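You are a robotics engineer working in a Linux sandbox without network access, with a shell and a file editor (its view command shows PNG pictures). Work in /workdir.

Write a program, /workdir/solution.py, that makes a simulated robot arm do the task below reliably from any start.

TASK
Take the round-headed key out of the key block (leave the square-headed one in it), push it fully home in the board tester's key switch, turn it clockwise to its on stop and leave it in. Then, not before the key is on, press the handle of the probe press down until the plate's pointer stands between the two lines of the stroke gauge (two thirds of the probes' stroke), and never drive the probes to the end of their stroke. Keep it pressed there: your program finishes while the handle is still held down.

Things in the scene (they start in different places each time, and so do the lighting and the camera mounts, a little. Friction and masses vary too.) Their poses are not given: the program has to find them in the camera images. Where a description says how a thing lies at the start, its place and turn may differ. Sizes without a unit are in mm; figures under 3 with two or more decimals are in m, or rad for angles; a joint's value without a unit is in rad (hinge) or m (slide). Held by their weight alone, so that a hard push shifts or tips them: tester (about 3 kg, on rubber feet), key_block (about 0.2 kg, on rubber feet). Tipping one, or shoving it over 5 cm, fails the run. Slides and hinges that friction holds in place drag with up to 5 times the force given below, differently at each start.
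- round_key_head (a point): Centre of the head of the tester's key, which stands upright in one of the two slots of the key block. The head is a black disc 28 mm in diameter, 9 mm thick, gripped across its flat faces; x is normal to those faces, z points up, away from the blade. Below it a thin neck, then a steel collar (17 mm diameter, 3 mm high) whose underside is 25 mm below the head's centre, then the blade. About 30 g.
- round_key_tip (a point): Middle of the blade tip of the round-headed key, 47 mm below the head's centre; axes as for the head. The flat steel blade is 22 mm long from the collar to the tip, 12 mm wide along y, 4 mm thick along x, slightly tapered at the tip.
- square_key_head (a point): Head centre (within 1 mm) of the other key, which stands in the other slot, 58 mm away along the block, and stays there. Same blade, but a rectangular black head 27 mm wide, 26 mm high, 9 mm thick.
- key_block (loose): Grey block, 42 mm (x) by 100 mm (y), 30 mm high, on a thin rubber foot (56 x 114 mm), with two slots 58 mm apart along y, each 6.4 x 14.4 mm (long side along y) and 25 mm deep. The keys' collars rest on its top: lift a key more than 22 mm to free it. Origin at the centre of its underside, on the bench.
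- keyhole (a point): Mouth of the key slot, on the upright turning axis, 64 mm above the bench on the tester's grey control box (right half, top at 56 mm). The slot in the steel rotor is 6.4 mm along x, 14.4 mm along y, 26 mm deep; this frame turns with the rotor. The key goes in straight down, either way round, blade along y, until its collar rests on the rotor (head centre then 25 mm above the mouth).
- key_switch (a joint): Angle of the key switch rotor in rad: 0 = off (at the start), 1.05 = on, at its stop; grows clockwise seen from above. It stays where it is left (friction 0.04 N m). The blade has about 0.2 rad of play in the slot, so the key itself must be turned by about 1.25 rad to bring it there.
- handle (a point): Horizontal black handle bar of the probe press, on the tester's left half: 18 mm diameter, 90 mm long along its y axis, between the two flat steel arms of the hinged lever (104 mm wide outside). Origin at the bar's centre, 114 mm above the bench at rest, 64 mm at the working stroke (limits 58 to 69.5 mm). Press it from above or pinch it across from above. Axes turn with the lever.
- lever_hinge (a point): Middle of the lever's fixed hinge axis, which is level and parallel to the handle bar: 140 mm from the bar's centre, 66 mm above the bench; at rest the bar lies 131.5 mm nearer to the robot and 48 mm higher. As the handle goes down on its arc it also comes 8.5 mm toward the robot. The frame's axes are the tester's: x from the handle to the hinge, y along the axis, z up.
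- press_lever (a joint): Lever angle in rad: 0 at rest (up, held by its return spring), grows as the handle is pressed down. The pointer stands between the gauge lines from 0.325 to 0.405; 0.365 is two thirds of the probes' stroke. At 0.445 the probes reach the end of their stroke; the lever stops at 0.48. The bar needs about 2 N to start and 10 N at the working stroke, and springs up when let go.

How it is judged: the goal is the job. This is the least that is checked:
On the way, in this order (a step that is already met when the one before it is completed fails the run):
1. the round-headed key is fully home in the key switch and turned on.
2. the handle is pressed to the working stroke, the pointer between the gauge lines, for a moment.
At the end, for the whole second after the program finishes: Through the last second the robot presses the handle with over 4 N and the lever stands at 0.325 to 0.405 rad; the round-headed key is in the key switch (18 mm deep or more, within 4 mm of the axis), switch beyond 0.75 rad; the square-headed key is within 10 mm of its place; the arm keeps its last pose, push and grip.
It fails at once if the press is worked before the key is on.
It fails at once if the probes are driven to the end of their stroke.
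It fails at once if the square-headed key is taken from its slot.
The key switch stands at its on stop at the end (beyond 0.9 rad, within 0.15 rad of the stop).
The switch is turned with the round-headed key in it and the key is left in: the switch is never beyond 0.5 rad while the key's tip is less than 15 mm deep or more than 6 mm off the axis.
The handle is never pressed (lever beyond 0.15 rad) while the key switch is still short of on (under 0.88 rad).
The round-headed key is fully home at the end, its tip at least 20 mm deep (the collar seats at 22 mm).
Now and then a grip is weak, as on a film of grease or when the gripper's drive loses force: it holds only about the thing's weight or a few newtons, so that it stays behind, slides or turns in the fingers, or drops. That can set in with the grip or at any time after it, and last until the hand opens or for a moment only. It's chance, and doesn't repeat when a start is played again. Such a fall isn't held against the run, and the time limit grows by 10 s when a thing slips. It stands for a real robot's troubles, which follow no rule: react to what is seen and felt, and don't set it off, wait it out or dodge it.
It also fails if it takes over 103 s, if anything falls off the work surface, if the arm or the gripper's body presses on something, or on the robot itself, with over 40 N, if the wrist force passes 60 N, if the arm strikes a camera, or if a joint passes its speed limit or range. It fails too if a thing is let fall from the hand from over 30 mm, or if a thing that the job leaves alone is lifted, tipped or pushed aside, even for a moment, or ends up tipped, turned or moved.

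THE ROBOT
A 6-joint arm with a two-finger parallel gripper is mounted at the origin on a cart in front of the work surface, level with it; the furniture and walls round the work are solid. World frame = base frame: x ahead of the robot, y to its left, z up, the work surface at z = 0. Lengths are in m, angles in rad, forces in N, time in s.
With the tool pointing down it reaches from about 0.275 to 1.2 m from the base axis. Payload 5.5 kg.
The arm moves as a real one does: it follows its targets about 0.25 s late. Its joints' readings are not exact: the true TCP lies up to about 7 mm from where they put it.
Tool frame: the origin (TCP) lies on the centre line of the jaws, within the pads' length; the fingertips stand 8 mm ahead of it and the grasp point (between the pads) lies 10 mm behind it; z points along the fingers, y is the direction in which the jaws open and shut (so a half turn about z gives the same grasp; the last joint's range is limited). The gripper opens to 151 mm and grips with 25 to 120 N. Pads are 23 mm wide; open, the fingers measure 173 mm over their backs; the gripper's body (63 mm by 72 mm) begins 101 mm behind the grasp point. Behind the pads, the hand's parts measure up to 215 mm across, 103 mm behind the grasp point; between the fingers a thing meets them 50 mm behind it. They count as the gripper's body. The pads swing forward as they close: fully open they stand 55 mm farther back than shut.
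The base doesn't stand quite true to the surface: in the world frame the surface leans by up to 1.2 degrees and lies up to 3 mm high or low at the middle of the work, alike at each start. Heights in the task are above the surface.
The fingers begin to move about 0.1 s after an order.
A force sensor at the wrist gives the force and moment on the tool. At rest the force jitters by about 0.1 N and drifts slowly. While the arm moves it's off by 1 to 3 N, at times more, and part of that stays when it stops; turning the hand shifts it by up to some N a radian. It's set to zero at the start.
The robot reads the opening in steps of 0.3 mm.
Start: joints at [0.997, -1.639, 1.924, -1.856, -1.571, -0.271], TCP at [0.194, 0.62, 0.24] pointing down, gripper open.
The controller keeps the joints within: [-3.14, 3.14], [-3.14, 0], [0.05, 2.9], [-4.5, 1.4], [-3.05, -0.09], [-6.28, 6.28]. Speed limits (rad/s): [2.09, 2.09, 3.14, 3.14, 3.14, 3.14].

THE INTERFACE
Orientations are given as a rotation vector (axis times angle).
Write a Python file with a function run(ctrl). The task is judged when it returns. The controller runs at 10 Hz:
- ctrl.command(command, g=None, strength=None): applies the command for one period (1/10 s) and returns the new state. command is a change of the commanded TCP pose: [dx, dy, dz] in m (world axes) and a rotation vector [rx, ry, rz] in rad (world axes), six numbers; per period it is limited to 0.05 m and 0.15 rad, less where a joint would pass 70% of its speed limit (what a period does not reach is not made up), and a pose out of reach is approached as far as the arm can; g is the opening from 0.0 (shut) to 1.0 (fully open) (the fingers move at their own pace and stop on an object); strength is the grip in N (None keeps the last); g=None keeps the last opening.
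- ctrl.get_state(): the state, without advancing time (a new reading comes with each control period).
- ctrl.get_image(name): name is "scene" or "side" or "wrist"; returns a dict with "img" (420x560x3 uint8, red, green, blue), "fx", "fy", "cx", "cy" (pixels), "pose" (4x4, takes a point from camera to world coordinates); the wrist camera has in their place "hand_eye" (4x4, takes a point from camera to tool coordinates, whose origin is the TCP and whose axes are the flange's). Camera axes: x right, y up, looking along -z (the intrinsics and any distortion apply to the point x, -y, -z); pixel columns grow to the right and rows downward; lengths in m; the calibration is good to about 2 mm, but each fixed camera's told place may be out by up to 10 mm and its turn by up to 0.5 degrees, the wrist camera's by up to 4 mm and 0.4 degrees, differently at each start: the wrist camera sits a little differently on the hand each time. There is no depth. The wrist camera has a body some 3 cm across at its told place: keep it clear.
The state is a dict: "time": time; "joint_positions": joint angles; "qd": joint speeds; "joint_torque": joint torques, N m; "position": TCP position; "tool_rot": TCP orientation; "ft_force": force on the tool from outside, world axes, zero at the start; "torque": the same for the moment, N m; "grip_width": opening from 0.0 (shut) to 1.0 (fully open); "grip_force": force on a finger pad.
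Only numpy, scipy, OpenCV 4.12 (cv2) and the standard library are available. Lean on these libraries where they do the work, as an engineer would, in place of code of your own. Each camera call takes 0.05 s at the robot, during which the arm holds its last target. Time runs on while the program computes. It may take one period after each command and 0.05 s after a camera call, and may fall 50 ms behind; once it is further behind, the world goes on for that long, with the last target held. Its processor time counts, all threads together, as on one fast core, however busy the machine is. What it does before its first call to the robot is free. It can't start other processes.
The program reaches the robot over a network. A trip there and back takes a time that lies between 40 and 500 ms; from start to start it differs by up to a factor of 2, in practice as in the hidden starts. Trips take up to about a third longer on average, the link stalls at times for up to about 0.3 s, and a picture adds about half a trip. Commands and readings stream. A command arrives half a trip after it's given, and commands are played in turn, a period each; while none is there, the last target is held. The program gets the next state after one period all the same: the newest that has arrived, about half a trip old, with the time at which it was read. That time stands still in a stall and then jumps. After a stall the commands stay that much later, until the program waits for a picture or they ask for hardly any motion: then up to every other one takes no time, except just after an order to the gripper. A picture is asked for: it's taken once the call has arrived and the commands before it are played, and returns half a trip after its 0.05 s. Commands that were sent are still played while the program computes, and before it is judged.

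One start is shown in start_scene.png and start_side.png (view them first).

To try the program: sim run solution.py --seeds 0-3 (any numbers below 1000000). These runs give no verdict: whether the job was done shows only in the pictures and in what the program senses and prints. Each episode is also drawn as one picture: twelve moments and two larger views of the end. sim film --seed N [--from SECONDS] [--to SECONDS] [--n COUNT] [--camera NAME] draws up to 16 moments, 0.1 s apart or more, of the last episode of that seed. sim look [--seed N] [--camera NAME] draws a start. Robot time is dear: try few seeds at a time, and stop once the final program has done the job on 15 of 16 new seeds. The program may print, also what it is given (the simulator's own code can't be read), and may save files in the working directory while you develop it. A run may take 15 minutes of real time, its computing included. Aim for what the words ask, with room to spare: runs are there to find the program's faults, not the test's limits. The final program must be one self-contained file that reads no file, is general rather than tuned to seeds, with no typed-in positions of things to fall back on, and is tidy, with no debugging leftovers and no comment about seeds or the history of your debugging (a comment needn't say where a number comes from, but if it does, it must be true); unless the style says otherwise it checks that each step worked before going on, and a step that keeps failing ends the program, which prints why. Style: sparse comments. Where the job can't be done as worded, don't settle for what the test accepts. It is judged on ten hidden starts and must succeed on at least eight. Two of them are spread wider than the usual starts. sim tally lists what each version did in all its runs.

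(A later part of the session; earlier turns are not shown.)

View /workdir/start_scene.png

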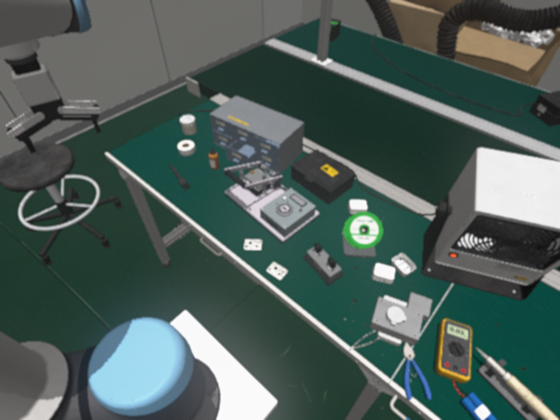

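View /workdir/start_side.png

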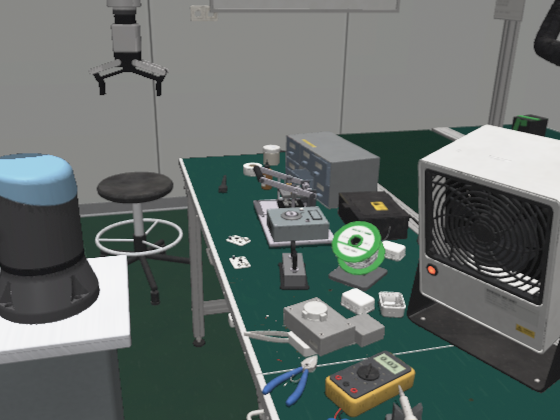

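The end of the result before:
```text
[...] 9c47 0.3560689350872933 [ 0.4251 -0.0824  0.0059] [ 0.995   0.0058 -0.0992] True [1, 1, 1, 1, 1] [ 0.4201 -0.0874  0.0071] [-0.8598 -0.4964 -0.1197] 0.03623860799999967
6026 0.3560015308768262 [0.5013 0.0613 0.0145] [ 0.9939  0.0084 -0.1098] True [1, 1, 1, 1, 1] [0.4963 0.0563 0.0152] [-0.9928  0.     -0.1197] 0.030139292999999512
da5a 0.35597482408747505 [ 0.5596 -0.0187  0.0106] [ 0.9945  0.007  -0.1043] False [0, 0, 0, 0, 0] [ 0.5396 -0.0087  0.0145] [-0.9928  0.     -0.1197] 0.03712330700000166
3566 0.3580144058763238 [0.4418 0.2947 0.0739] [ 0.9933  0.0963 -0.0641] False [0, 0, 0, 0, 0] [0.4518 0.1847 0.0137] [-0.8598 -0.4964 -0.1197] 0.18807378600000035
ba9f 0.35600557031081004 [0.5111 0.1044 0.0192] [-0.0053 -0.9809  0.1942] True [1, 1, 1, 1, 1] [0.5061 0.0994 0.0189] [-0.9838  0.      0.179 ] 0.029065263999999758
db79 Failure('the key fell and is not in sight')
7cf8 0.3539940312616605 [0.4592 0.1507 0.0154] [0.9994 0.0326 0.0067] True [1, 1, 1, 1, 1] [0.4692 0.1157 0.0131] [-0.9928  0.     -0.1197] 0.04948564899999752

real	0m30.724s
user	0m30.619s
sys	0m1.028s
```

```bash
cd /workdir && cat vis.py arm.py job.py > solution.py && wc -l solution.py && cat vis.py
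```

```bash
cd /workdir && cat arm.py job.py
```

```bash
cd /workdir && cat rec.py drop.py; sim tally | tail -40
```

```text
1025 solution.py
"""Key the board tester on, then hold its probe press at the working stroke."""
from typing import NamedTuple

import cv2
import numpy as np
from scipy import fft
from scipy.ndimage import gaussian_filter1d
from scipy.optimize import least_squares
from scipy.spatial.transform import Rotation as Rot

MM = 1e-3
UP = np.array([0.0, 0.0, 1.0])
QUARTER = np.pi / 2

# Tester frame: origin on the bench under the keyhole, x from handle to hinge.
PANEL_Z = 56 * MM
MOUTH = np.array([0, 0, 64]) * MM
HINGE = np.array([74.5, 154, 66]) * MM
# Block frame: origin at the centre of its underside.
BLOCK_TOP = 30 * MM
SLOT_Y = 29 * MM
HEAD_Z = 55 * MM
# Key frame: origin at the head's centre, x normal to its faces, z away from the blade.
BLADE = 22 * MM
HOME = MOUTH + 25 * MM * UP
ON = 1.05
WORKING_STROKE = 0.365


class Failure(Exception):
    """A step keeps failing: the program ends."""


class Slipped(Exception):
    """The key is not where it should be: it has to be looked for."""


def frame(p, rot=Rot.identity()):
    T = np.eye(4)
    T[:3, :3], T[:3, 3] = rot.as_matrix(), p
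    return T


def twist(x):
    T = np.eye(4)
    T[:3, :3], T[:3, 3] = cv2.Rodrigues(np.asarray(x[3:], float))[0], x[:3]
    return T


def apply(T, p):
    return np.asarray(p) @ T[:3, :3].T + T[:3, 3]


def about(axis, angle):
    return frame(np.zeros(3), Rot.from_euler(axis, angle))


def yaw_of(T):
    return np.arctan2(T[1, 0], T[0, 0])


def wrap(angle, middle=0.0):
    return (angle - middle + np.pi) % (2 * np.pi) - np.pi + middle


def down(yaw, lean=0.0):
    """Tool pointing down, its camera side towards `yaw` and leaning that way."""
    return about("z", yaw) @ about("x", np.pi) @ about("y", -lean)


def placed(p, turn):
    T = turn.copy()
    T[:3, 3] = p
    return T


# ---------------------------------------------------------------- vision

class View:
    """A wrist picture. `mount` corrects the told hand-eye pose."""

    def __init__(self, shot, tool):
        self.rgb = shot["img"].astype(np.float32)
        self.focal = np.array([shot["fx"], -shot["fy"]])
        self.centre = np.array([shot["cx"], shot["cy"]])
        self.hand_eye, self.tool = shot["hand_eye"], tool

    def camera(self, mount):
        return self.tool @ self.hand_eye @ twist(mount)

    def project(self, camera, points):
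        q = (points - camera[:3, 3]) @ camera[:3, :3]
        return self.centre + self.focal * q[..., :2] / -q[..., 2:]

    def sample(self, uv, mode=cv2.INTER_LINEAR):
        return cv2.remap(self.rgb, uv.astype(np.float32), None, mode)

    def sees(self, uv, margin=4):
        size = np.array(self.rgb.shape[1::-1])
        return np.all((uv > margin) & (uv < size - margin), axis=-1)


def ramp(x, zero, one):
    return np.clip((x - zero) / (one - zero), 0, 1).astype(np.float32)


def greenness(rgb):
    return ramp(rgb[..., 0] / (rgb[..., 1] + 1), 0.6, 0.4)


def blackness(rgb, limit):
    """Colourless, and darker than `limit`."""
    return ramp(rgb[..., 1], 1.15 * limit, 0.85 * limit) * ramp(rgb[..., 0] / (rgb[..., 1] + 1), 0.6, 0.8)


def greyness(rgb, limit):
    return ramp(rgb[..., 0], 0.9 * limit, 1.2 * limit)


CELL, CELLS = 2 * MM, 360
FINGER_ROW = 245  # the open fingers show below this row of the picture


def plan(view, mount, z):
    """The picture as a top view of the level z, and the place of each cell."""
    camera = view.camera(mount)
    steps = (np.arange(CELLS) - CELLS / 2) * CELL
    xy = np.dstack(np.meshgrid(steps, steps)) + view.tool[:2, 3]
    return view.sample(view.project(camera, np.dstack([xy, np.full((CELLS, CELLS), z)]))), xy


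class Template:
    """Layers of [(weight, region(x, y) in mm), ...], searched over place and yaw."""

    def __init__(self, layers, degrees):
        steps = fft.fftfreq(CELLS, 1 / CELLS) * CELL / MM
        gx, gy = np.meshgrid(steps, steps)
        self.yaws, self.spectra = np.radians(degrees), []
        for yaw in self.yaws:
            x, y = gx * np.cos(yaw) + gy * np.sin(yaw), gy * np.cos(yaw) - gx * np.sin(yaw)
            kernels = [sum(weight * region(x, y) / region(x, y).sum() for weight, region in layer)
                       for layer in layers]
            self.spectra.append(fft.rfft2(np.float32(kernels)).conj())

    def search(self, maps, xy):
        spectrum = fft.rfft2(np.float32(maps))
        peaks = [cv2.minMaxLoc(fft.irfft2((spectrum * s).sum(axis=0))) for s in self.spectra]
        (_, score, _, (col, row)), yaw = max(zip(peaks, self.yaws), key=lambda p: p[0][1])
        return score, placed([*xy[row, col], 0], about("z", yaw))


def in_box(x, y, half_x, half_y):
    return (abs(x) <= half_x) & (abs(y) <= half_y)


PANEL = Template([
    [(0.7, lambda x, y: in_box(x - 58, y, 12, 29) & ~in_box(x - 58, y, 9, 25.5)),
     (0.3, lambda x, y: np.hypot(x - 32, y + 34) < 4),
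     (-0.5, lambda x, y: in_box(x - 58, y, 6, 22)),
     (-0.5, lambda x, y: in_box(x, y, 42, 48))],
    [(-1, lambda x, y: in_box(x, y, 42, 48))]], np.arange(-72, 73, 4))
BLOCK = Template([
    [(0.5, lambda x, y: in_box(x, abs(y) - 29, 4, 12)),
     (-0.25, lambda x, y: in_box(x, y, 6, 8))],
    [(0.5, lambda x, y: in_box(x, y, 20, 49) & ~in_box(x, abs(y) - 29, 8, 16)),
     (-0.25, lambda x, y: in_box(x, y, 32, 61) & ~in_box(x, y, 25, 54))],
    [(-0.25, lambda x, y: in_box(x, y, 42, 71) & ~in_box(x, y, 34, 63))]], np.arange(-90, 90, 4))


class Rest(NamedTuple):
    """A way for a fallen key to lie, blade along x, and how it is pinched then."""
    turn: np.ndarray
    height: float  # of the head's centre
    template: Template
    spread: tuple
    jaw_axis: int
    width: float
    opening: float
    swivels: tuple


FLAT = Rest(about("y", -QUARTER - 0.12), 6 * MM, Template([
    [(0.7, lambda x, y: (np.hypot(x, y) < 12.5) & (np.hypot(x + 7, y) > 5)),
     (0.1, lambda x, y: in_box(x - 17, y, 4, 3)),
     (-0.2, lambda x, y: np.hypot(x + 7, y) < 2.5),
     (-0.8, lambda x, y: (abs(np.hypot(x, y) - 19.5) < 2.5) & ~in_box(x - 20, y, 10, 8))],
    [(0.2, lambda x, y: in_box(x - 34, y, 11, 5)),
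     (-0.1, lambda x, y: in_box(x - 38, abs(y) - 11, 10, 2))]], np.arange(0, 360, 10)),
    (0.003, 0.01, 0.01, 0.3, 0.05, 0.04), 1, 27 * MM, 38 * MM, (0, 0.3, -0.3, 0.6, -0.6))
ON_EDGE = Rest(about("y", 0.18 - QUARTER) @ about("z", QUARTER), 14 * MM, Template([
    [(0.6, lambda x, y: in_box(x - 3, y, 15, 3)),
     (-0.3, lambda x, y: in_box(x - 34, y, 10, 4)),
     (-0.6, lambda x, y: in_box(x, abs(y) - 14, 16, 2))],
    [(0.3, lambda x, y: in_box(x - 35, y, 10, 1.5)),
     (0.1, lambda x, y: in_box(x - 24, y, 1.5, 7)),
     (-0.25, lambda x, y: in_box(x - 38, abs(y) - 8, 9, 2))]], np.arange(0, 360, 6)),
    (0.01, 0.003, 0.01, 0.04, 0.3, 0.04), 0, 8 * MM, 26 * MM, (0,))


def rest_of(key):
    return FLAT if abs(key[2, 0]) > 0.7 else ON_EDGE


def spot_tester(view, mount):
    """Guesses (score, pose) at the control panel, from its black display frame and button."""
    rgb, xy = plan(view, mount, PANEL_Z)
    light = rgb[..., 1]
    around = cv2.morphologyEx(light, cv2.MORPH_CLOSE, np.ones((7, 7)))
    marks = ramp(light / (around + 1), 0.9, 0.65)
    return [PANEL.search([marks, 1 - greyness(rgb, limit)], xy) for limit in (40, 70, 110)]


def spot_block(view, mount, bench):
    """Guesses at the block: two black heads over a grey top, with bare mat around it."""
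    (heads, xy), (top, _), (mat, _) = (plan(view, mount, bench + z)
                                       for z in (HEAD_Z + 5 * MM, BLOCK_TOP, 0))
    found = [BLOCK.search([blackness(heads, limit), greyness(top, limit), 1 - greenness(mat)], xy)
             for limit in (35, 55, 80)]
    return [(score, pose @ placed(bench * UP, about("z", a))) for score, pose in found for a in (0, np.pi)]


def spot_fallen_key(view, mount, level):
    """Guesses at a black head with a steel blade, lying on a surface at `level`."""
    for rest in (FLAT, ON_EDGE):
        rgb, xy = plan(view, mount, level + rest.height + 2 * MM)
        rows = view.project(view.camera(mount), np.dstack([xy, np.full((CELLS, CELLS), level)]))[..., 1]
        for limit in (70, 120):
            dark = np.where(rows > FINGER_ROW, 1, blackness(rgb, limit))
            score, pose = rest.template.search([dark, greyness(rgb, 0.85 * limit)], xy)
            yield score, pose @ placed((level + rest.height) * UP, rest.turn)


def is_mat(rgb):
    return (greenness(rgb) > 0.2) & (rgb[..., 2] > 0.7 * rgb[..., 1])


def front_edge(view, mount, bench):
    """The x at which the mat begins."""
    rgb, xy = plan(view, mount, bench)
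    width = np.sum(is_mat(rgb) & (greenness(rgb) > 0.8), axis=0)
    return xy[0, np.argmax(width > 0.5 * width.max()), 0]


def seen_empty(views, mount, points):
    """Which points some picture looks through, onto bare mat."""
    pixels = [view.project(view.camera(mount), points) for view in views]
    return np.any([is_mat(view.sample(uv[None])[0]) & view.sees(uv)
                   for view, uv in zip(views, pixels)], axis=0)


# An edge set has rows of: point (3), tangent (3), kind. Seen in the picture,
# a DARK edge is dark inside its outline, a LIGHT edge light inside.
DARK, EITHER, LIGHT = 1, 0, -1


def outline(corners, kind, spacing=3 * MM):
    """Edge samples along a closed path that runs anticlockwise as seen."""
    ends = np.vstack([corners, corners[:1]])
    sides = np.diff(ends, axis=0)
    lengths = np.linalg.norm(sides, axis=1)
    marks = np.r_[0, np.cumsum(lengths)]
    s = np.arange(spacing / 2, marks[-1], spacing)
    i = np.searchsorted(marks, s) - 1
    tangents = sides[i] / lengths[i, None]
    points = ends[i] + tangents * (s - marks[i])[:, None]
    return np.c_[points, tangents, np.full(len(s), kind)]


def rectangle(x, y, z, half_x, half_y):
    return np.array([(x + i * half_x, y + j * half_y, z)
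                     for i, j in ((-1, -1), (1, -1), (1, 1), (-1, 1))]) * MM


def circle(x, y, z, radius):
    a = np.linspace(0, 2 * np.pi, 36, endpoint=False)
    return np.c_[x + radius * np.cos(a), y + radius * np.sin(a), np.full(36, z)] * MM


def hull(view, camera, vertices):
    uv = view.project(camera, vertices).astype(np.float32)
    return vertices[cv2.convexHull(uv, clockwise=True, returnPoints=False).ravel()]


def head(section):
    """Vertices of a key head from the outline of its face."""
    return np.vstack([np.c_[np.full(len(section), x), section[:, :2]] for x in (-4.2 * MM, 4.2 * MM)])


ROUND_HEAD = head(circle(0, 0, 0, 13.7))
SQUARE_HEAD = head(rectangle(0, 0, 0, 13.1, 12.6))
KEY_PARTS = [head(circle(0, 0, 0, 13.4)),
             np.vstack([circle(0, 0, -12, 4.2), circle(0, 0, -22, 4.2)]),
             np.vstack([circle(0, 0, -22, 8.5), circle(0, 0, -25, 8.5)]),
             np.vstack([rectangle(0, 0, -25, 2, 6), rectangle(0, 0, -44, 2, 6),
                        rectangle(0, 0, -47, 1.3, 5)])]
KEY_DOT = circle(0, 7, 0, 3.5)[:, [2, 0, 1]]
PANEL_EDGES = np.vstack([
    outline(rectangle(58.2, 0, 56.5, 12.05, 29.15), DARK),
    outline(rectangle(58.2, 0, 57.7, 9.2, 25.2), LIGHT),
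    outline(circle(32.1, -34.2, 59.2, 4), DARK, 2 * MM),
    outline(circle(0, 0, 57.3, 25.6), DARK, 4 * MM),
    outline(rectangle(14.1, 0, 56, 65.2, 54.25), EITHER, 6 * MM)])


def panel_edges(view, camera):
    return PANEL_EDGES


def block_edges(view, camera):
    """Edges of the block with its round key on the +y side."""
    parts = [outline(rectangle(0, 0, 30, 21, 50), LIGHT)]
    for shape, y in ((ROUND_HEAD, SLOT_Y), (SQUARE_HEAD, -SLOT_Y)):
        parts.append(outline(hull(view, camera, shape + [0, y, HEAD_Z]), DARK, 2 * MM))
    return np.vstack(parts)


def key_edges(view, camera):
    """Outline of the whole round key, and the light dot on its near face."""
    hulls = [hull(view, camera, part) for part in KEY_PARTS]
    shapes = [view.project(camera, h).astype(np.float32) for h in hulls]
    edges = np.vstack([outline(h, EITHER, 1.5 * MM) for h in hulls])
    outside = [all(cv2.pointPolygonTest(shape, tuple(uv), True) < 0.3 for shape in shapes)
               for uv in view.project(camera, edges[:, :3])]
    dot = hull(view, camera, KEY_DOT + [np.copysign(4.5 * MM, camera[0, 3]), 0, 0])
    return np.vstack([edges[outside], outline(dot, LIGHT, 1.5 * MM)])


def across(view, camera, edges):
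    """Pixels of edge samples, and their outward normals in the picture."""
    uv = view.project(camera, edges[:, :3])
    along = view.project(camera, edges[:, :3] + 0.1 * MM * edges[:, 3:6]) - uv
    return uv, np.c_[-along[:, 1], along[:, 0]] / np.linalg.norm(along, axis=1, keepdims=True)


def find_edges(view, camera, edges, reach):
    """Look across each edge for the picture's; gives points, pixels and normals."""
    points, kind = edges[:, :3], edges[:, 6:]
    uv, normal = across(view, camera, edges)
    s = np.arange(-reach - 1.5, reach + 1.6, 0.25)
    rgb = view.sample(uv[:, None] + s[:, None] * normal[:, None], cv2.INTER_CUBIC)
    slope = 4 * gaussian_filter1d(rgb, 2, axis=1, order=1)
    # Shadows on the green mat hardly show in red.
    slope = np.where(kind == EITHER, abs(slope[..., 0]), kind * slope.mean(axis=2))
    inner = slope[:, 6:-6]
    peaks = (inner >= slope[:, 5:-7]) & (inner >= slope[:, 7:-5]) & (inner > 4)
    merit = peaks * np.sqrt(abs(inner)) / (1 + (s[6:-6] / reach) ** 2)
    k, i = 6 + merit.argmax(axis=1), np.arange(len(uv))
    before, top, after = slope[i, k - 1], slope[i, k], slope[i, k + 1]
    offset = s[k] + 0.125 * (before - after) / np.minimum(before - 2 * top + after, -1e-6)
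    found = peaks.any(axis=1) & view.sees(uv)
    return points[found], (uv + offset[:, None] * normal)[found], normal[found]


def soften(r, scale):
    return np.sign(r) * np.sqrt(np.log1p((r / scale) ** 2))


# How far a fit may be expected to shift and turn a thing, along its own axes.
UPRIGHT = (0.02, 0.02, 0.02, 0.015, 0.015, 0.3)
PINCHED = (0.0015, 0.0015, 0.002, 0.05, 0.05, 0.01)


def fit(views, model, pose, mount, reaches=(7, 4, 2, 1.5), spread=UPRIGHT, calibrate=False):
    """Fit a thing's pose to its edges; gives pose, mount and the share of edges matched.

    The arm's reading errors differ from place to place, so the last view is
    trusted and the others may shift by a share of their distance from it.
    """
    apart = [np.linalg.norm(v.tool[:3, 3] - views[-1].tool[:3, 3]) for v in views[:-1]]
    sigma = np.r_[spread, np.repeat([2.5 * MM, 0.004], 3) if calibrate else [],
                  np.repeat(0.1 * MM + 0.01 * np.array(apart), 3)]

    def unpack(z):
        x = z * sigma
        moved = pose @ twist(x[:6])
        m = x[6:12] if calibrate else mount
        shifts = np.r_[x[len(x) - 3 * len(apart):], 0, 0, 0].reshape(-1, 3)
        back = np.linalg.inv(moved)
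        return moved, m, [back @ placed(d, np.eye(4)) @ v.camera(m) for v, d in zip(views, shifts)]

    def misses(z):
        return [((v.project(c, points) - uv) * normal).sum(axis=1)
                for v, c, (points, uv, normal) in zip(views, unpack(z)[2], found)]

    z = np.zeros(len(sigma))
    for reach in reaches:
        edges = [model(v, c) for v, c in zip(views, unpack(z)[2])]
        found = [find_edges(v, c, e, reach) for v, c, e in zip(views, unpack(z)[2], edges)]
        z = least_squares(lambda z: np.r_[soften(np.concatenate(misses(z)), reach / 4), z],
                          z, method="lm", ftol=1e-3, max_nfev=8 * len(z)).x
    matched = np.sum(abs(misses(z)[-1]) < 0.7) / len(edges[-1])
    return *unpack(z)[:2], matched


def best_fit(view, model, guesses, mount):
    """The guess that fits best, as (score, pose, share of edges matched)."""
    fits = [(score, *fit([view], model, pose, mount, (5, 3, 2, 1.5))[::2]) for score, pose in guesses]
    return max(fits, key=lambda f: f[0] + f[2])


def steps_at(view, uv, normal):
    """How clear a step in brightness or colour the picture has at each edge sample, 0 to 1."""
    profile = uv[:, None] + np.arange(-2, 2.1, 0.5)[:, None] * normal[:, None]
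    light = gaussian_filter1d(np.log(view.sample(profile)[..., :2] + 15), 1, axis=1)
    return ramp(abs(light[:, 4:] - light[:, :-4]).max(axis=(1, 2)), 0.09, 0.26)


def squareness(view, camera, y):
    """How much better a square outline fits the head at `y` than a round one, where they differ."""
    hulls = [hull(view, camera, shape + [0, y, HEAD_Z]) for shape in (SQUARE_HEAD, ROUND_HEAD)]
    scores = []
    for own, other in (hulls, hulls[::-1]):
        uv, normal = across(view, camera, outline(own, EITHER, 0.7 * MM))
        rival = view.project(camera, other).astype(np.float32)
        apart = np.array([abs(cv2.pointPolygonTest(rival, tuple(p), True)) > 2 for p in uv])
        scores.append(steps_at(view, uv, normal)[apart].sum() / max(apart.sum(), 1))
    return scores[0] - scores[1]


def head_seen(view, camera):
    """Evidence, 0 to 1, for a round head at or near the origin of the camera's frame."""
    uv, normal = across(view, camera, outline(hull(view, camera, ROUND_HEAD), EITHER, 1.5 * MM))
    if not view.sees(uv).all():
        return 0.0
    best = 0.0
    for shift in np.mgrid[-3:4:1.5, -3:4:1.5].reshape(2, -1).T:
        inside, outside = (view.sample((uv + shift + side * normal)[None])[0] for side in (-2.5, 2.5))
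        ratio = inside[:, 0] / (outside[:, 0] + 1)
        dark = blackness(inside, 100) * np.maximum(ratio < 0.8, greenness(outside))
        shiny = blackness(inside, 170) * (ratio < 0.58)
        best = max(best, np.maximum(dark, shiny).mean())
    return best


def rotor_angle(view, camera):
    """Where the rotor's dark index mark points, clockwise from off; None if unseen."""
    angles = np.arange(-0.4, 1.5, 0.02)
    a, r = np.meshgrid(angles, np.linspace(9.4, 11.4, 5) * MM)
    points = MOUTH + np.dstack([r * np.sin(a), r * np.cos(a), 0 * a])
    light = np.log(view.sample(view.project(camera, points)).mean(axis=(0, 2)) + 1)
    dip = np.minimum(light[:-16], light[16:]) - light[8:-8]
    return angles[8 + dip.argmax()] if dip.max() > 0.12 else None


def rim_shift(view, camera):
    """How far a held head's rim shows from its place, across the line of sight.

    A key that sits lower in the fingers or nearer the camera both read positive.
    """
    outward = np.array([0, camera[2, 3], -camera[1, 3]]) / np.hypot(*camera[1:3, 3])
    shifts = np.arange(-5, 9, 0.15) * MM
    points = (13.6 * MM + shifts[:, None, None]) * outward + np.outer([-1.5, 0, 1.5], [MM, 0, 0])
    light = np.log(view.sample(view.project(camera, points)).mean(axis=(1, 2)) + 1)
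    return shifts[gaussian_filter1d(light, 2, order=1).argmax()]
```

```text


# ---------------------------------------------------------------- motion

FULL_OPENING = 151 * MM


class Arm:
    def __init__(self, ctrl):
        self.ctrl, self.state = ctrl, ctrl.get_state()
        self.target = self.pose()
        self.yaw = yaw_of(self.target)
        self.grip = {}
        self.carrying = False

    def pose(self):
        return frame(self.state["position"], Rot.from_rotvec(self.state["tool_rot"]))

    def opening(self):
        return self.state["grip_width"] * FULL_OPENING

    def at_rest(self):
        return np.abs(self.state["qd"]).max() < 0.01

    def set_grip(self, opening, strength=None):
        """Takes effect with the next step."""
        self.grip = {"g": opening / FULL_OPENING, "strength": strength}
        self.carrying = False

    def step(self, target=None):
        target = self.target if target is None else target
        turn = Rot.from_matrix(target[:3, :3] @ self.target[:3, :3].T).as_rotvec()
        self.state = self.ctrl.command(np.r_[target[:3, 3] - self.target[:3, 3], turn], **self.grip)
        self.target, self.yaw, self.grip = target, wrap(yaw_of(target), self.yaw), {}
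        if self.carrying and self.opening() < 3 * MM:
            raise Slipped("the fingers are empty")

    def hold(self, periods):
        for _ in range(periods):
            self.step()

    def move(self, goal, speed=0.4, spin=1.3):
        """Go in a straight line, eased to the given peak speeds."""
        start = self.target
        shift = goal[:3, 3] - start[:3, 3]
        swing = wrap(yaw_of(goal) - self.yaw)
        if abs(swing) > 0.3:  # go the way round that keeps the last joint in range
            swing = wrap(yaw_of(goal), QUARTER) - self.yaw
        tilt = Rot.from_matrix(start[:3, :3].T @ (about("z", -swing) @ goal)[:3, :3]).as_rotvec()
        length, angle = np.linalg.norm(shift), np.hypot(swing, 1.5 * np.linalg.norm(tilt))
        n = int(np.ceil(max(3, 15 * length / speed, 15 * angle / spin, 20 * np.sqrt(length))))
        for t in np.arange(1, n + 1) / n:
            s = t * t * (3 - 2 * t)
            turn = about("z", s * swing) @ start @ twist(np.r_[0, 0, 0, s * tilt])
            self.step(placed(start[:3, 3] + s * shift, turn))

    def rise(self, dz, **pace):
        self.move(placed(self.target[:3, 3] + dz * UP, self.target), **pace)

    def settle(self):
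        """Wait until the readings show the end of the last move."""
        self.hold(3)
        for _ in range(15):
            near = np.linalg.norm(self.pose()[:3, 3] - self.target[:3, 3]) < 2 * MM
            if near and self.at_rest():
                return
            self.step()

    def look(self):
        """Take a wrist picture at rest, clear of any contact."""
        for wait in (5, 2, 4):
            self.hold(wait)
            shot = self.ctrl.get_image("wrist")
            self.state = self.ctrl.get_state()
            if self.at_rest():
                break
        # The controller does not make up motion that it had to cut short.
        if self.at_rest() and np.abs(self.pose() - self.target).max() > 0.002:
            self.target = self.pose()
        return View(shot, self.pose())

    def force(self):
        readings = []
        for _ in range(3):
            self.step()
            readings.append(self.state["ft_force"])
        return np.mean(readings, axis=0)

    def creep(self, goal, lead, zero, limit):
        """Go down to `goal` until the push passes `limit`; True on contact.

        The target never leads the reading by more than `lead`, which bounds
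        the contact force however late the readings are.
        """
        for _ in range(120):
            if self.state["ft_force"][2] - zero[2] > limit:
                return True
            if self.state["position"][2] < goal[2, 3] + 0.6 * lead:
                break
            left = goal[:3, 3] - self.target[:3, 3]
            room = lead - (self.state["position"][2] - self.target[2, 3])
            share = np.clip(min(room, lead / 4) / max(-left[2], 1e-9), 0, 1)
            self.step(placed(self.target[:3, 3] + share * left, goal))
        return False

    def grasp(self, strength, width):
        """Close the fingers; True if they hold something of that width firmly."""
        start, readings = self.opening(), {}
        self.set_grip(0.0, strength)
        for _ in range(20):
            self.step()
            readings[self.state["time"]] = self.opening()
            last = list(readings.values())[-3:]
            if len(last) == 3 and np.ptp(last) < 1 * MM and last[-1] < start - 2 * MM:
                break
        self.carrying = abs(self.opening() - width) < 5 * MM and self.state["grip_force"] > 0.7 * strength
        return self.carrying

    def release(self, opening):
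        self.set_grip(opening)
        for _ in range(15):
            self.step()
            if self.opening() > opening - 4 * MM:
                return


# ---------------------------------------------------------------- the job

GRIP = 30.0
GRASP = placed([0, 0, -4 * MM], down(QUARTER))
KEY_IN_TOOL = np.linalg.inv(GRASP)
KEY_OPENING, VIEW_OPENING = 24 * MM, 50 * MM
CLUTTER_Z, LOW_CARRY, HIGH_CARRY = 0.13, 0.137, 0.18
LEAN = np.radians(30)
STOP_TORQUE = 0.28
# Points on the hand around a fallen key, from rows of (z, half x, inner y, outer y) in mm.
HAND = np.array([(i * x, j * y, z)
                 for z, x, inner, outer in ((3, 11, 19, 29), (-15, 12, 19, 32), (-35, 14, 19, 40),
                                            (-55, 18, 0, 54), (-80, 20, 0, 58), (-110, 36, 0, 62))
                 for i in (-1, 0, 1) for j in (-1, 1) for y in np.linspace(inner, outer, 5)]) * MM
# Solids as (x, y, half x, half y, top) in mm.
TESTER_SOLIDS = np.array([(15, 0, 70, 57, 56), (0, 0, 16, 16, 70),
                          (15, 140, 75, 85, 20), (10, 154, 80, 60, 125)]) * MM
BLOCK_SOLIDS = np.array([(0, 0, 22, 51, 30), (0, -29, 7, 16, 72)]) * MM


def facing_away(pose):
    """Of the two ways round, the one whose x points away from the robot."""
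    return pose if pose[0, 0] >= 0 else pose @ about("z", np.pi)


def pinch_pose(key, lean=0.0, swivel=0.0):
    """Tool pose for a fallen key's head: pads at the surface if it lies flat, else above it."""
    turn = down(np.arctan2(key[1, 2], key[0, 2]) + swivel, lean)
    lowest = apply(turn, np.array([8.5 if lean else 0, 0, 4.5]) * MM)
    return placed(key[:3, 3] - (7 if rest_of(key) is FLAT else 3) * MM * UP - lowest, turn)


class Job:
    def __init__(self, ctrl):
        self.arm = Arm(ctrl)
        self.mount = np.zeros(6)
        self.tester = self.tester_view = None
        self.block = self.block_view = self.front = None
        self.views = []

    def say(self, text):
        print(f"{self.arm.state['time']:5.1f} s  {text}")

    def look_from(self, pose):
        self.arm.move(pose)
        self.views.append(self.arm.look())
        return self.views[-1]

    def camera_in(self, thing, view):
        return np.linalg.inv(thing) @ view.camera(self.mount)

    def key_in_block(self):
        return facing_away(self.block @ frame([0, SLOT_Y, HEAD_Z]))

    def key_in_switch(self, angle):
        return self.tester @ placed(HOME, about("z", -angle))

    def sees_key(self, view, key, least=0.6):
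        """Whether the key stands there, within its play in a slot."""
        return max(head_seen(view, self.camera_in(key @ about("z", play), view))
                   for play in np.linspace(-0.3, 0.3, 7)) > least

    def over_keyhole(self, depth, in_tool, offset=(0, 0)):
        """Tool pose that puts the held key's tip `depth` below the mouth."""
        return self.tester @ frame(HOME + [*offset, BLADE - depth]) @ np.linalg.inv(in_tool)

    # Finding things

    def find_tester(self):
        for x, y in ((0.48, 0.26), (0.48, 0.10), (0.45, 0.40), (0.48, -0.06)):
            far = self.look_from(placed([x, y, 0.33], down(QUARTER)))
            score, pose, matched = best_fit(far, panel_edges, spot_tester(far, self.mount), self.mount)
            if score > 0.3 and matched > 0.55:
                break
        else:
            raise Failure("the tester is not in sight")
        # Two close views a quarter turn apart show how the camera sits on the hand.
        views = [far] + [self.look_from(pose @ placed([0, -0.015, 0.17], down(yaw)))
                         for yaw in (QUARTER, 0)]
        pose = fit(views[:2], panel_edges, pose, self.mount)[0]
        self.tester, self.mount, matched = fit(views, panel_edges, pose, self.mount,
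                                               (12, 6, 3, 2, 1.5), calibrate=True)
        self.tester_view = views[1]
        if matched < 0.5:
            raise Failure("the close views of the tester do not agree")
        self.say(f"tester at {self.tester[:2, 3].round(3)}, {matched:.0%} of its edges matched")

    def refit_tester(self, view, reaches=(7, 4, 2, 1.5)):
        pose, _, matched = fit([self.tester_view, view], panel_edges, self.tester, self.mount, reaches)
        if matched < 0.35:
            raise Failure("lost sight of the tester's panel")
        self.tester = pose

    def find_block(self):
        for x, y in ((0.50, -0.07), (0.46, -0.22), (0.57, 0.08), (0.43, 0.05), (0.48, 0.35)):
            self.arm.set_grip(FULL_OPENING)
            far = self.look_from(placed([x, y, 0.35], down(0)))
            guesses = spot_block(far, self.mount, self.tester[2, 3])
            score, pose, matched = best_fit(far, block_edges, guesses, self.mount)
            if score > 0.55 and matched > 0.35 and self.tell_keys_apart(far, pose):
                self.front = front_edge(far, self.mount, self.block[2, 3])
                return
        raise Failure("no key block with a round and a square head is in sight")

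    def tell_keys_apart(self, far, pose):
        """Look at the heads from a slant, and turn the block's frame to match."""
        self.arm.set_grip(VIEW_OPENING)
        pose = facing_away(pose)
        for lean, yaw in ((0.3, 0.0), (0.42, 0.25)):
            view = self.look_from(pose @ placed([0, 0, 0.17], down(yaw, lean)))
            block, _, matched = max((fit([far, view], block_edges, pose @ about("z", a), self.mount)
                                     for a in (0, np.pi)), key=lambda f: f[2])
            camera = self.camera_in(block, view)
            contrast = squareness(view, camera, -SLOT_Y) - squareness(view, camera, SLOT_Y)
            if matched > 0.3 and contrast > 0.4:
                self.block, self.block_view = block, view
                self.say(f"key block at {block[:2, 3].round(3)}, heads' shapes differ by {contrast:.2f}")
                return True
        return False

    # Bringing the key to the switch

    def grip_key(self, key):
        arm = self.arm
        arm.set_grip(KEY_OPENING)
        arm.move(key @ GRASP, speed=0.1)
        arm.settle()
        for _ in range(3):
            if arm.grasp(GRIP, 8 * MM):
                return
            self.say("no firm grip on the key")
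            arm.release(KEY_OPENING)
        raise Slipped("cannot grip the key")

    def from_block(self):
        arm = self.arm
        arm.set_grip(VIEW_OPENING)
        view = self.look_from(self.key_in_block() @ frame(0.06 * UP) @ GRASP)
        pose, _, matched = fit([self.block_view, view], block_edges, self.block, self.mount)
        if matched < 0.45:
            raise Slipped("the key block does not look as it did")
        self.block = pose
        key = self.key_in_block()
        if not self.sees_key(view, key):
            raise Slipped("the key is not in its slot")
        self.grip_key(key)
        height = self.carry_height(key)
        arm.move(key @ frame(0.04 * UP) @ GRASP, speed=0.06)
        arm.move(key @ frame((height - HEAD_Z) * UP) @ GRASP, speed=0.15)
        arm.move(self.over_keyhole(HOME[2] + BLADE - height, KEY_IN_TOOL), speed=0.3)
        aside = None
        for offset in np.array([(0, 0), (0, 2), (0, -2), (1.8, 0), (-1.8, 0), (0, 4), (0, -4)]) * MM:
            view = self.look_from(self.over_keyhole(HOME[2] + BLADE - LOW_CARRY, KEY_IN_TOOL))
            self.refit_tester(view)
            camera = self.camera_in(view.tool @ KEY_IN_TOOL, view)
            shift, slant = rim_shift(view, camera), np.arctan2(*camera[1:3, 3])
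            if aside is None:  # until it is pushed, a key can only have slid down
                aside = shift if shift < 1.1 * MM else 0.0
            sag = (shift - aside) / np.sin(slant)
            slid = abs(sag) > 2.5 * MM
            if slid:
                self.say(f"the key has slid {sag / MM:.0f} mm down the fingers")
            if self.insert(KEY_IN_TOOL @ frame([0, aside / np.cos(slant), -sag]), offset):
                return self.let_go() if slid else None
        raise Failure("the key does not enter the switch")

    def carry_height(self, key):
        """Low, so that a slip does little harm, if the way to the switch was seen to be free."""
        way = np.linspace(key[:3, 3], self.key_in_switch(0)[:3, 3], 30)
        points = np.vstack([way + [dx, 0, dz] for dx in (-0.04, -0.02, 0, 0.02, 0.04) for dz in (0.03, 0.06)])
        return LOW_CARRY if self.unseen(points).mean() < 0.02 else HIGH_CARRY

    def unseen(self, points):
        """Which points may lie in clutter; near the tester, the block or the bench's edge none is assumed."""
        height = points[:, 2] - self.block[2, 3]
        unknown = (height < CLUTTER_Z) & (points[:, 0] > self.front + 0.01 + 0.35 * height)
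        for thing, solids in ((self.tester, TESTER_SOLIDS), (self.block, BLOCK_SOLIDS)):
            x, y, _ = apply(np.linalg.inv(thing), points).T
            for cx, cy, half_x, half_y, _ in solids:
                unknown &= ~in_box(x - cx, y - cy, half_x + 25 * MM, half_y + 25 * MM)
        return unknown & ~seen_empty(self.views, self.mount, points)

    def insert(self, in_tool, offset):
        """Push the key in until its collar seats; False if its tip is stopped short."""
        arm = self.arm
        clear = self.over_keyhole(-4.5 * MM, in_tool, offset)
        arm.move(clear, speed=0.05)
        arm.settle()
        zero = arm.force()
        for depth, lead, limit in ((4.5, 1.8, 4), (19, 2.4, 8), (28, 1.5, 4)):
            if arm.creep(self.over_keyhole(depth * MM, in_tool, offset), lead * MM, zero, limit):
                break
        depth = HOME[2] + BLADE - (np.linalg.inv(self.tester) @ arm.pose() @ in_tool)[2, 3]
        push = arm.state["ft_force"][2] - zero[2]
        self.say(f"key pushed in by {depth / MM:.1f} mm, ending with {push:.1f} N")
        home = depth > BLADE - 6.5 * MM
        arm.move(self.over_keyhole(depth, in_tool, offset) if home else clear, speed=0.05)
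        return home

    def let_go(self):
        self.arm.release(VIEW_OPENING)
        self.arm.move(self.arm.target @ frame(-0.06 * UP))

    # Recovering a lost key

    def surface_at(self, point):
        """Height of the flat top, or else the bench, under a point."""
        for thing, (x, y, half_x, half_y, top) in ((self.tester, TESTER_SOLIDS[0]),
                                                   (self.block, BLOCK_SOLIDS[0])):
            p = apply(np.linalg.inv(thing), point)
            if in_box(p[0] - x, p[1] - y, half_x - 3 * MM, half_y - 3 * MM):
                return top
        return 0.0

    def bench_z(self, xy):
        origin, normal = self.block[:3, 3], self.block[:3, 2]
        return origin[2] - normal[:2] @ (xy - origin[:2])

    def locate_key(self):
        """Look for a lost key; gives the step that brings it to the switch."""
        arm = self.arm
        lost = arm.state["position"][:2]
        arm.set_grip(VIEW_OPENING)
        arm.rise(max(HIGH_CARRY - arm.target[2, 3], 0))
        arm.set_grip(FULL_OPENING)
        for xy in (lost, lost + [0, 0.13], lost - [0, 0.13], self.block[:2, 3], self.tester[:2, 3]):
            view = self.look_from(placed([*xy, 0.26], down(QUARTER)))
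            if self.sees_key(view, self.key_in_block(), 0.7):
                return self.from_block
            if any(self.sees_key(view, self.key_in_switch(angle), 0.8) for angle in (0, 0.5, 1)):
                return lambda: None
            for level in (0.0, PANEL_Z, BLOCK_TOP):
                fits = [fit([view], key_edges, key, self.mount, (5, 3, 1.5), rest_of(key).spread)
                        for score, key in spot_fallen_key(view, self.mount, self.bench_z(xy) + level)
                        if score > 0.5 and self.surface_at(key[:3, 3]) == level]
                key, _, matched = max(fits, key=lambda f: f[2], default=(None, None, 0))
                if matched > 0.6:
                    return lambda: self.from_bench(key, view)
        raise Failure("the key fell and is not in sight")

    def has_room(self, key, lean=0.0, swivel=0.0):
        """Whether the hand can come in along its axis to pinch a lying key."""
        grasp, floor = pinch_pose(key, lean, swivel), self.surface_at(key[:3, 3])
        points = np.vstack([apply(grasp, HAND - back * UP) for back in np.arange(0, 0.1, 0.01)])
        for thing, solids in ((self.tester, TESTER_SOLIDS), (self.block, BLOCK_SOLIDS)):
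            x, y, z = apply(np.linalg.inv(thing), points).T
            for cx, cy, half_x, half_y, top in solids:
                if top > floor and np.any(in_box(x - cx, y - cy, half_x, half_y) & (z < top)):
                    return False
        doubtful = self.unseen(points) & (points[:, 2] > key[2, 3] + 15 * MM)
        wrist = apply(grasp, -0.36 * UP)
        return doubtful.mean() < 0.01 and np.hypot(*wrist[:2]) > 0.275

    def free_place(self, key, swivel):
        """Where to lay the key on bare mat, its head to the robot, with room for a leaning hand."""
        shifts = np.mgrid[-0.2:0.2:0.015, -0.2:0.2:0.015].reshape(2, -1).T
        patch = np.vstack([circle(0, 0, 0, radius) for radius in (12, 27, 45)])
        for xy in key[:2, 3] + shifts[np.argsort(np.hypot(*shifts.T))]:
            spot = np.r_[xy, self.bench_z(xy)]
            if seen_empty(self.views, self.mount, spot + patch).mean() > 0.97:
                for yaw in np.radians([0, -30, 30, -55, 55]):
                    place = placed(spot + rest_of(key).height * UP, about("z", yaw) @ rest_of(key).turn)
                    if self.has_room(place, LEAN) and self.has_room(place, swivel=swivel):
                        return place
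        raise Failure("no free place to lay the fallen key")

    def lower(self, pose, feel):
        """Come in along the tool's axis; with `feel`, on to the surface and just clear of it again."""
        arm = self.arm
        arm.move(pose @ frame(-0.03 * UP), speed=0.15)
        arm.move(pose @ frame(-6 * MM * UP), speed=0.06)
        arm.settle()
        if arm.creep(pose @ frame(10 * MM * feel * UP), 0.8 * MM, arm.force(), 2):
            arm.move(placed(arm.state["position"], pose) @ frame(-2 * MM * UP))
        elif feel:
            raise Failure("did not feel the surface under the fallen key")

    def pinch(self, key, views, lean=0.0, swivel=0.0):
        """Lift a fallen key; gives its pose in the tool and the tool's height at the pinch."""
        arm, rest = self.arm, rest_of(key)
        grasp = pinch_pose(key, lean, swivel)
        arm.set_grip(38 * MM)
        if views:
            arm.move(placed([*key[:2, 3], HIGH_CARRY], down(yaw_of(grasp))), spin=1.45)
        view = self.look_from(grasp @ frame(-0.1 * UP))
        key, _, matched = fit(views + [view], key_edges, key, self.mount, (14, 8, 4, 1.5), rest.spread)
        if matched < 0.45:
            raise Slipped("lost sight of the fallen key")
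        arm.set_grip(rest.opening)
        self.lower(pinch_pose(key, lean, swivel), rest is FLAT)
        grasp = arm.target
        firm = arm.grasp(GRIP, rest.width)
        if not firm:
            arm.release(rest.opening)
        arm.move(grasp @ frame(-0.09 * UP), speed=0.12)
        if not firm:
            raise Slipped("no firm grip on the fallen key")
        arm.rise(max(HIGH_CARRY - arm.target[2, 3], 0))
        # The pads square the head with the jaws.
        in_tool = np.linalg.inv(grasp) @ key
        axis = in_tool[:3, rest.jaw_axis]
        square = Rot.align_vectors([0, np.sign(axis[1]), 0], axis)[0]
        return placed(in_tool[:3, 3], frame(np.zeros(3), square) @ in_tool), grasp[2, 3]

    def move_clear(self, key, view):
        """With the hand upright, move a fallen key out of a tight spot; gives its new pose."""
        arm = self.arm
        swivel = next((a for a in rest_of(key).swivels if self.has_room(key, swivel=a)), None)
        if swivel is None:
            raise Failure("the fingers have no room around the fallen key")
        place = self.free_place(key, swivel)
        self.say(f"moving it to {place[:2, 3].round(3)}")
        _, z = self.pinch(key, [view], swivel=swivel)
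        z += self.bench_z(place[:2, 3]) - self.bench_z(key[:2, 3]) - self.surface_at(key[:3, 3])
        grasp = pinch_pose(place, swivel=swivel)
        arm.move(placed([*grasp[:2, 3], HIGH_CARRY], grasp), speed=0.3, spin=1.45)
        arm.move(placed([*grasp[:2, 3], z + 2 * MM], grasp), speed=0.15)
        arm.settle()
        arm.release(rest_of(key).opening)
        arm.rise(0.08)
        return place

    def from_bench(self, key, view):
        """Take a fallen key with the hand leaning, so that it can be stood up in the switch."""
        arm, views, flat = self.arm, [view], rest_of(key) is FLAT
        self.say(f"the key lies {'flat' if flat else 'on its edge'} at {key[:2, 3].round(3)}")
        if not self.has_room(key, LEAN):
            key, views = self.move_clear(key, view), []
        in_tool, _ = self.pinch(key, views, LEAN)
        if flat:
            view = arm.look()
            key, _, matched = fit([view], key_edges, view.tool @ in_tool, self.mount, (6, 3, 1.5), PINCHED)
            if matched > 0.45:
                in_tool = np.linalg.inv(view.tool) @ key
        # With the key upright, the wrist has room beyond the tester or on its right.
        side = np.array([1, 0] if flat else [0, -1])
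        if self.tester[:3, :2] @ side @ self.over_keyhole(0, in_tool)[:3, 2] > 0:
            in_tool = in_tool @ about("z", np.pi)
        back, upright = self.over_keyhole(-0.085, in_tool, side * (0.09 if flat else 0.14)), self.tester
        arm.move(placed(back[:3, 3], down(yaw_of(back))), speed=0.3, spin=1.45)
        self.refit_tester(self.look_from(back), (20, 12, 6, 3, 1.5))
        arm.move(self.over_keyhole(-0.025, in_tool), speed=0.2)
        for along, sideways in np.array([(0, 0), (1.8, 0), (-1.8, 0), (0, 2), (0, -2), (3.6, 0), (-3.6, 0)]) * MM:
            if self.insert(in_tool, along * side + sideways * side[::-1]):
                self.tester = upright
                return self.let_go()
        raise Failure("the fallen key does not enter the switch")

    # Turning

    def turn_to_stop(self, angle):
        """Turn clockwise from the rotor's `angle` until the stop is felt or the grip gives."""
        arm = self.arm
        arm.settle()
        start, zero = arm.target, arm.state["torque"][2]
        turned, free = 0.0, ON - angle + 0.15
        while (turned < free + 0.55 and arm.state["torque"][2] - zero < STOP_TORQUE
               and arm.opening() < 14 * MM):
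            turned += 0.06 if turned < free - 0.06 else 0.015
            arm.step(start @ about("z", turned))
        self.say(f"key turned by {turned:.2f} rad, ending with {arm.state['torque'][2] - zero:.2f} N m")
        arm.move(start @ about("z", max(turned - 0.3, 0)))

    def read_switch(self, guess):
        """The rotor's angle, with the key seen standing in it."""
        self.arm.set_grip(VIEW_OPENING)
        for side in (guess, ON / 2):
            view = self.look_from(self.key_in_switch(side) @ frame(0.06 * UP) @ GRASP)
            self.refit_tester(view)
            angle = rotor_angle(view, self.camera_in(self.tester, view))
            if angle is not None and self.sees_key(view, self.key_in_switch(angle)):
                self.say(f"key in the switch, rotor at {angle:.2f} rad")
                return angle
        raise Slipped("the key is not seen in the switch")

    def switch_on(self):
        angle = 0.0 if self.arm.carrying else self.read_switch(0.0)
        for _ in range(4):
            if not self.arm.carrying:
                self.grip_key(self.key_in_switch(angle))
            self.turn_to_stop(angle)
            self.let_go()
            angle = self.read_switch(ON)
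            if angle > ON - 0.08:
                return
        raise Failure("the switch does not reach its on stop")

    def key_on(self):
        bring = self.from_block
        for _ in range(5):
            try:
                bring()
                return self.switch_on()
            except Slipped as why:
                self.say(why)
                bring = self.locate_key()
        raise Failure("the key keeps slipping")

    # Pressing

    def on_handle(self, lever, lift):
        """Tool pose with the shut fingertips on top of the bar, which rolls under them."""
        slope = np.arcsin(48 / 140) - lever
        bar = HINGE + 140 * MM * np.array([-np.cos(slope), 0, np.sin(slope)])
        return self.tester @ placed(bar + [(2 - 9 * lever) * MM, 0, 17 * MM + lift], down(0))

    def press(self):
        """Feel for the bar, then follow its arc down to the working stroke."""
        arm, lift = self.arm, 11 * MM
        arm.set_grip(0.0, 60.0)
        arm.move(self.on_handle(0, 0.03))
        arm.move(self.on_handle(0, lift))
        arm.settle()
        zero, touch, felt = arm.force(), None, set()
        while len(felt) < 5:
            if lift < -16 * MM:
                raise Failure("did not feel the handle")
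            lift -= 0.6 * MM
            arm.step(self.on_handle(0, lift))
            if arm.state["ft_force"][2] - zero[2] < 1.2:
                touch, felt = arm.state["position"][2] - self.on_handle(0, 0)[2, 3], set()
            else:
                felt.add(arm.state["time"])
        if touch is None:
            raise Failure("met something above the handle")
        # The arm and fingers give by about 1 mm under the working load.
        for lever in np.linspace((touch - lift) / 0.1315, WORKING_STROKE, 24):
            arm.step(self.on_handle(lever, touch - 1.2 * MM))
        arm.settle()
        push = arm.force()[2] - zero[2]
        if not 5 < push < 20:
            raise Failure(f"the handle pushes back with {push:.1f} N, not as at the working stroke")
        travel = self.on_handle(0, touch)[2, 3] - arm.state["position"][2]
        self.say(f"handle held {travel / MM:.1f} mm down with {push:.1f} N")


def run(ctrl):
    job = Job(ctrl)
    try:
        job.find_tester()
        job.find_block()
        job.key_on()
        job.press()
    except Failure as why:
        job.say(f"stopped: {why}")
```

```text


class _Rec:
    def __init__(s,c): s.c=c; s.log=[]; s.shots=[]; s.p=None
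    def get_state(s):
        st=s.c.get_state()
        if s.p is None: s.p=st['position'].copy()
        return st
    def command(s,c,**k):
        st=s.c.command(c,**k); s.p=s.p+c[:3]; s.log.append((st,s.p,np.array(c),k)); return st
    def get_image(s,n):
        im=s.c.get_image(n); s.shots.append(dict(im,s=s.c.get_state(),name=n)); return im
_run=run
def run(ctrl):
    import pickle,zlib
    np.set_printoptions(precision=4,suppress=True,linewidth=170)
    r=_Rec(ctrl)
    try: _run(r)
    finally:
        tag='%04x'%(zlib.crc32(r.shots[0]['hand_eye'].tobytes())&0xffff) if 'hand_eye' in r.shots[0] else 'x'
        pickle.dump((r.shots,r.log),open('/workdir/d/r_%s.pkl'%tag,'wb')); print('saved',tag)

_cmd=_Rec.command
def _mode(s):
    if not hasattr(s,'mode'):
        import os
        for i,m in enumerate(MODES):
            try: os.mkdir('/workdir/d/lock_%s_%d'%(BATCH,i)); s.mode=m; break
            except FileExistsError: pass
        print('MODE',s.mode)
    return s.mode
def _dropping(s,c,**k):
    if k.get('g')==0 and not hasattr(s,'n'): s.n=0
    elif hasattr(s,'n') and isinstance(_mode(s),int):
        s.n+=1
        if s.n==s.mode: k=dict(g=0.08); print('forced drop',s.p)
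        if s.n==s.mode+3: k=dict(g=0.0)
    return _cmd(s,c,**k)
_Rec.command=_dropping
_gk=Job.grip_key
def _grip(j,key):
    m=_mode(j.arm.ctrl)
    if isinstance(m,tuple) and not hasattr(j,'once'): j.once=1; key=key@frame(np.array(m)*MM)
    return _gk(j,key)
Job.grip_key=_grip
_hr=Job.has_room
def _room(j,key,lean=0.0,swivel=0.0):
    if lean and FORCE_MOVE and not hasattr(j,'moved'): j.moved=1; return False
    return _hr(j,key,lean,swivel)
Job.has_room=_room
version 1, p0.py: 1 runs, on seeds 0; peak wrist force 0 N, highest fall 0 mm, largest shift of a thing to be left alone 0 mm
version 2, p1.py: 1 runs, on seeds 0; peak wrist force 1 N, highest fall 0 mm, largest shift of a thing to be left alone 0 mm
version 3, x.py: 1 runs, on seeds 1; peak wrist force 23 N, highest fall 0 mm, largest shift of a thing to be left alone 0 mm
version 4, x.py: 4 runs, on seeds 2-5; peak wrist force 15 N, highest fall 0 mm, largest shift of a thing to be left alone 0 mm
version 5, x.py: 8 runs, on seeds 6-13; peak wrist force 17 N, highest fall 0 mm, largest shift of a thing to be left alone 0 mm
version 6, x.py: 4 runs, on seeds 2,4-6; peak wrist force 66 N, highest fall 112 mm, largest shift of a thing to be left alone 7 mm
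version 7, x.py: 8 runs, on seeds 14-21; peak wrist force 69 N, highest fall 60 mm, largest shift of a thing to be left alone 0 mm
version 8, x.py: 6 runs, on seeds 2,14,22-25; peak wrist force 50 N, highest fall 108 mm, largest shift of a thing to be left alone 1 mm
version 9, x.py: 4 runs, on seeds 3,7,12,23; peak wrist force 54 N, highest fall 66 mm, largest shift of a thing to be left alone 2 mm
The program as it stands hasn't run.
```

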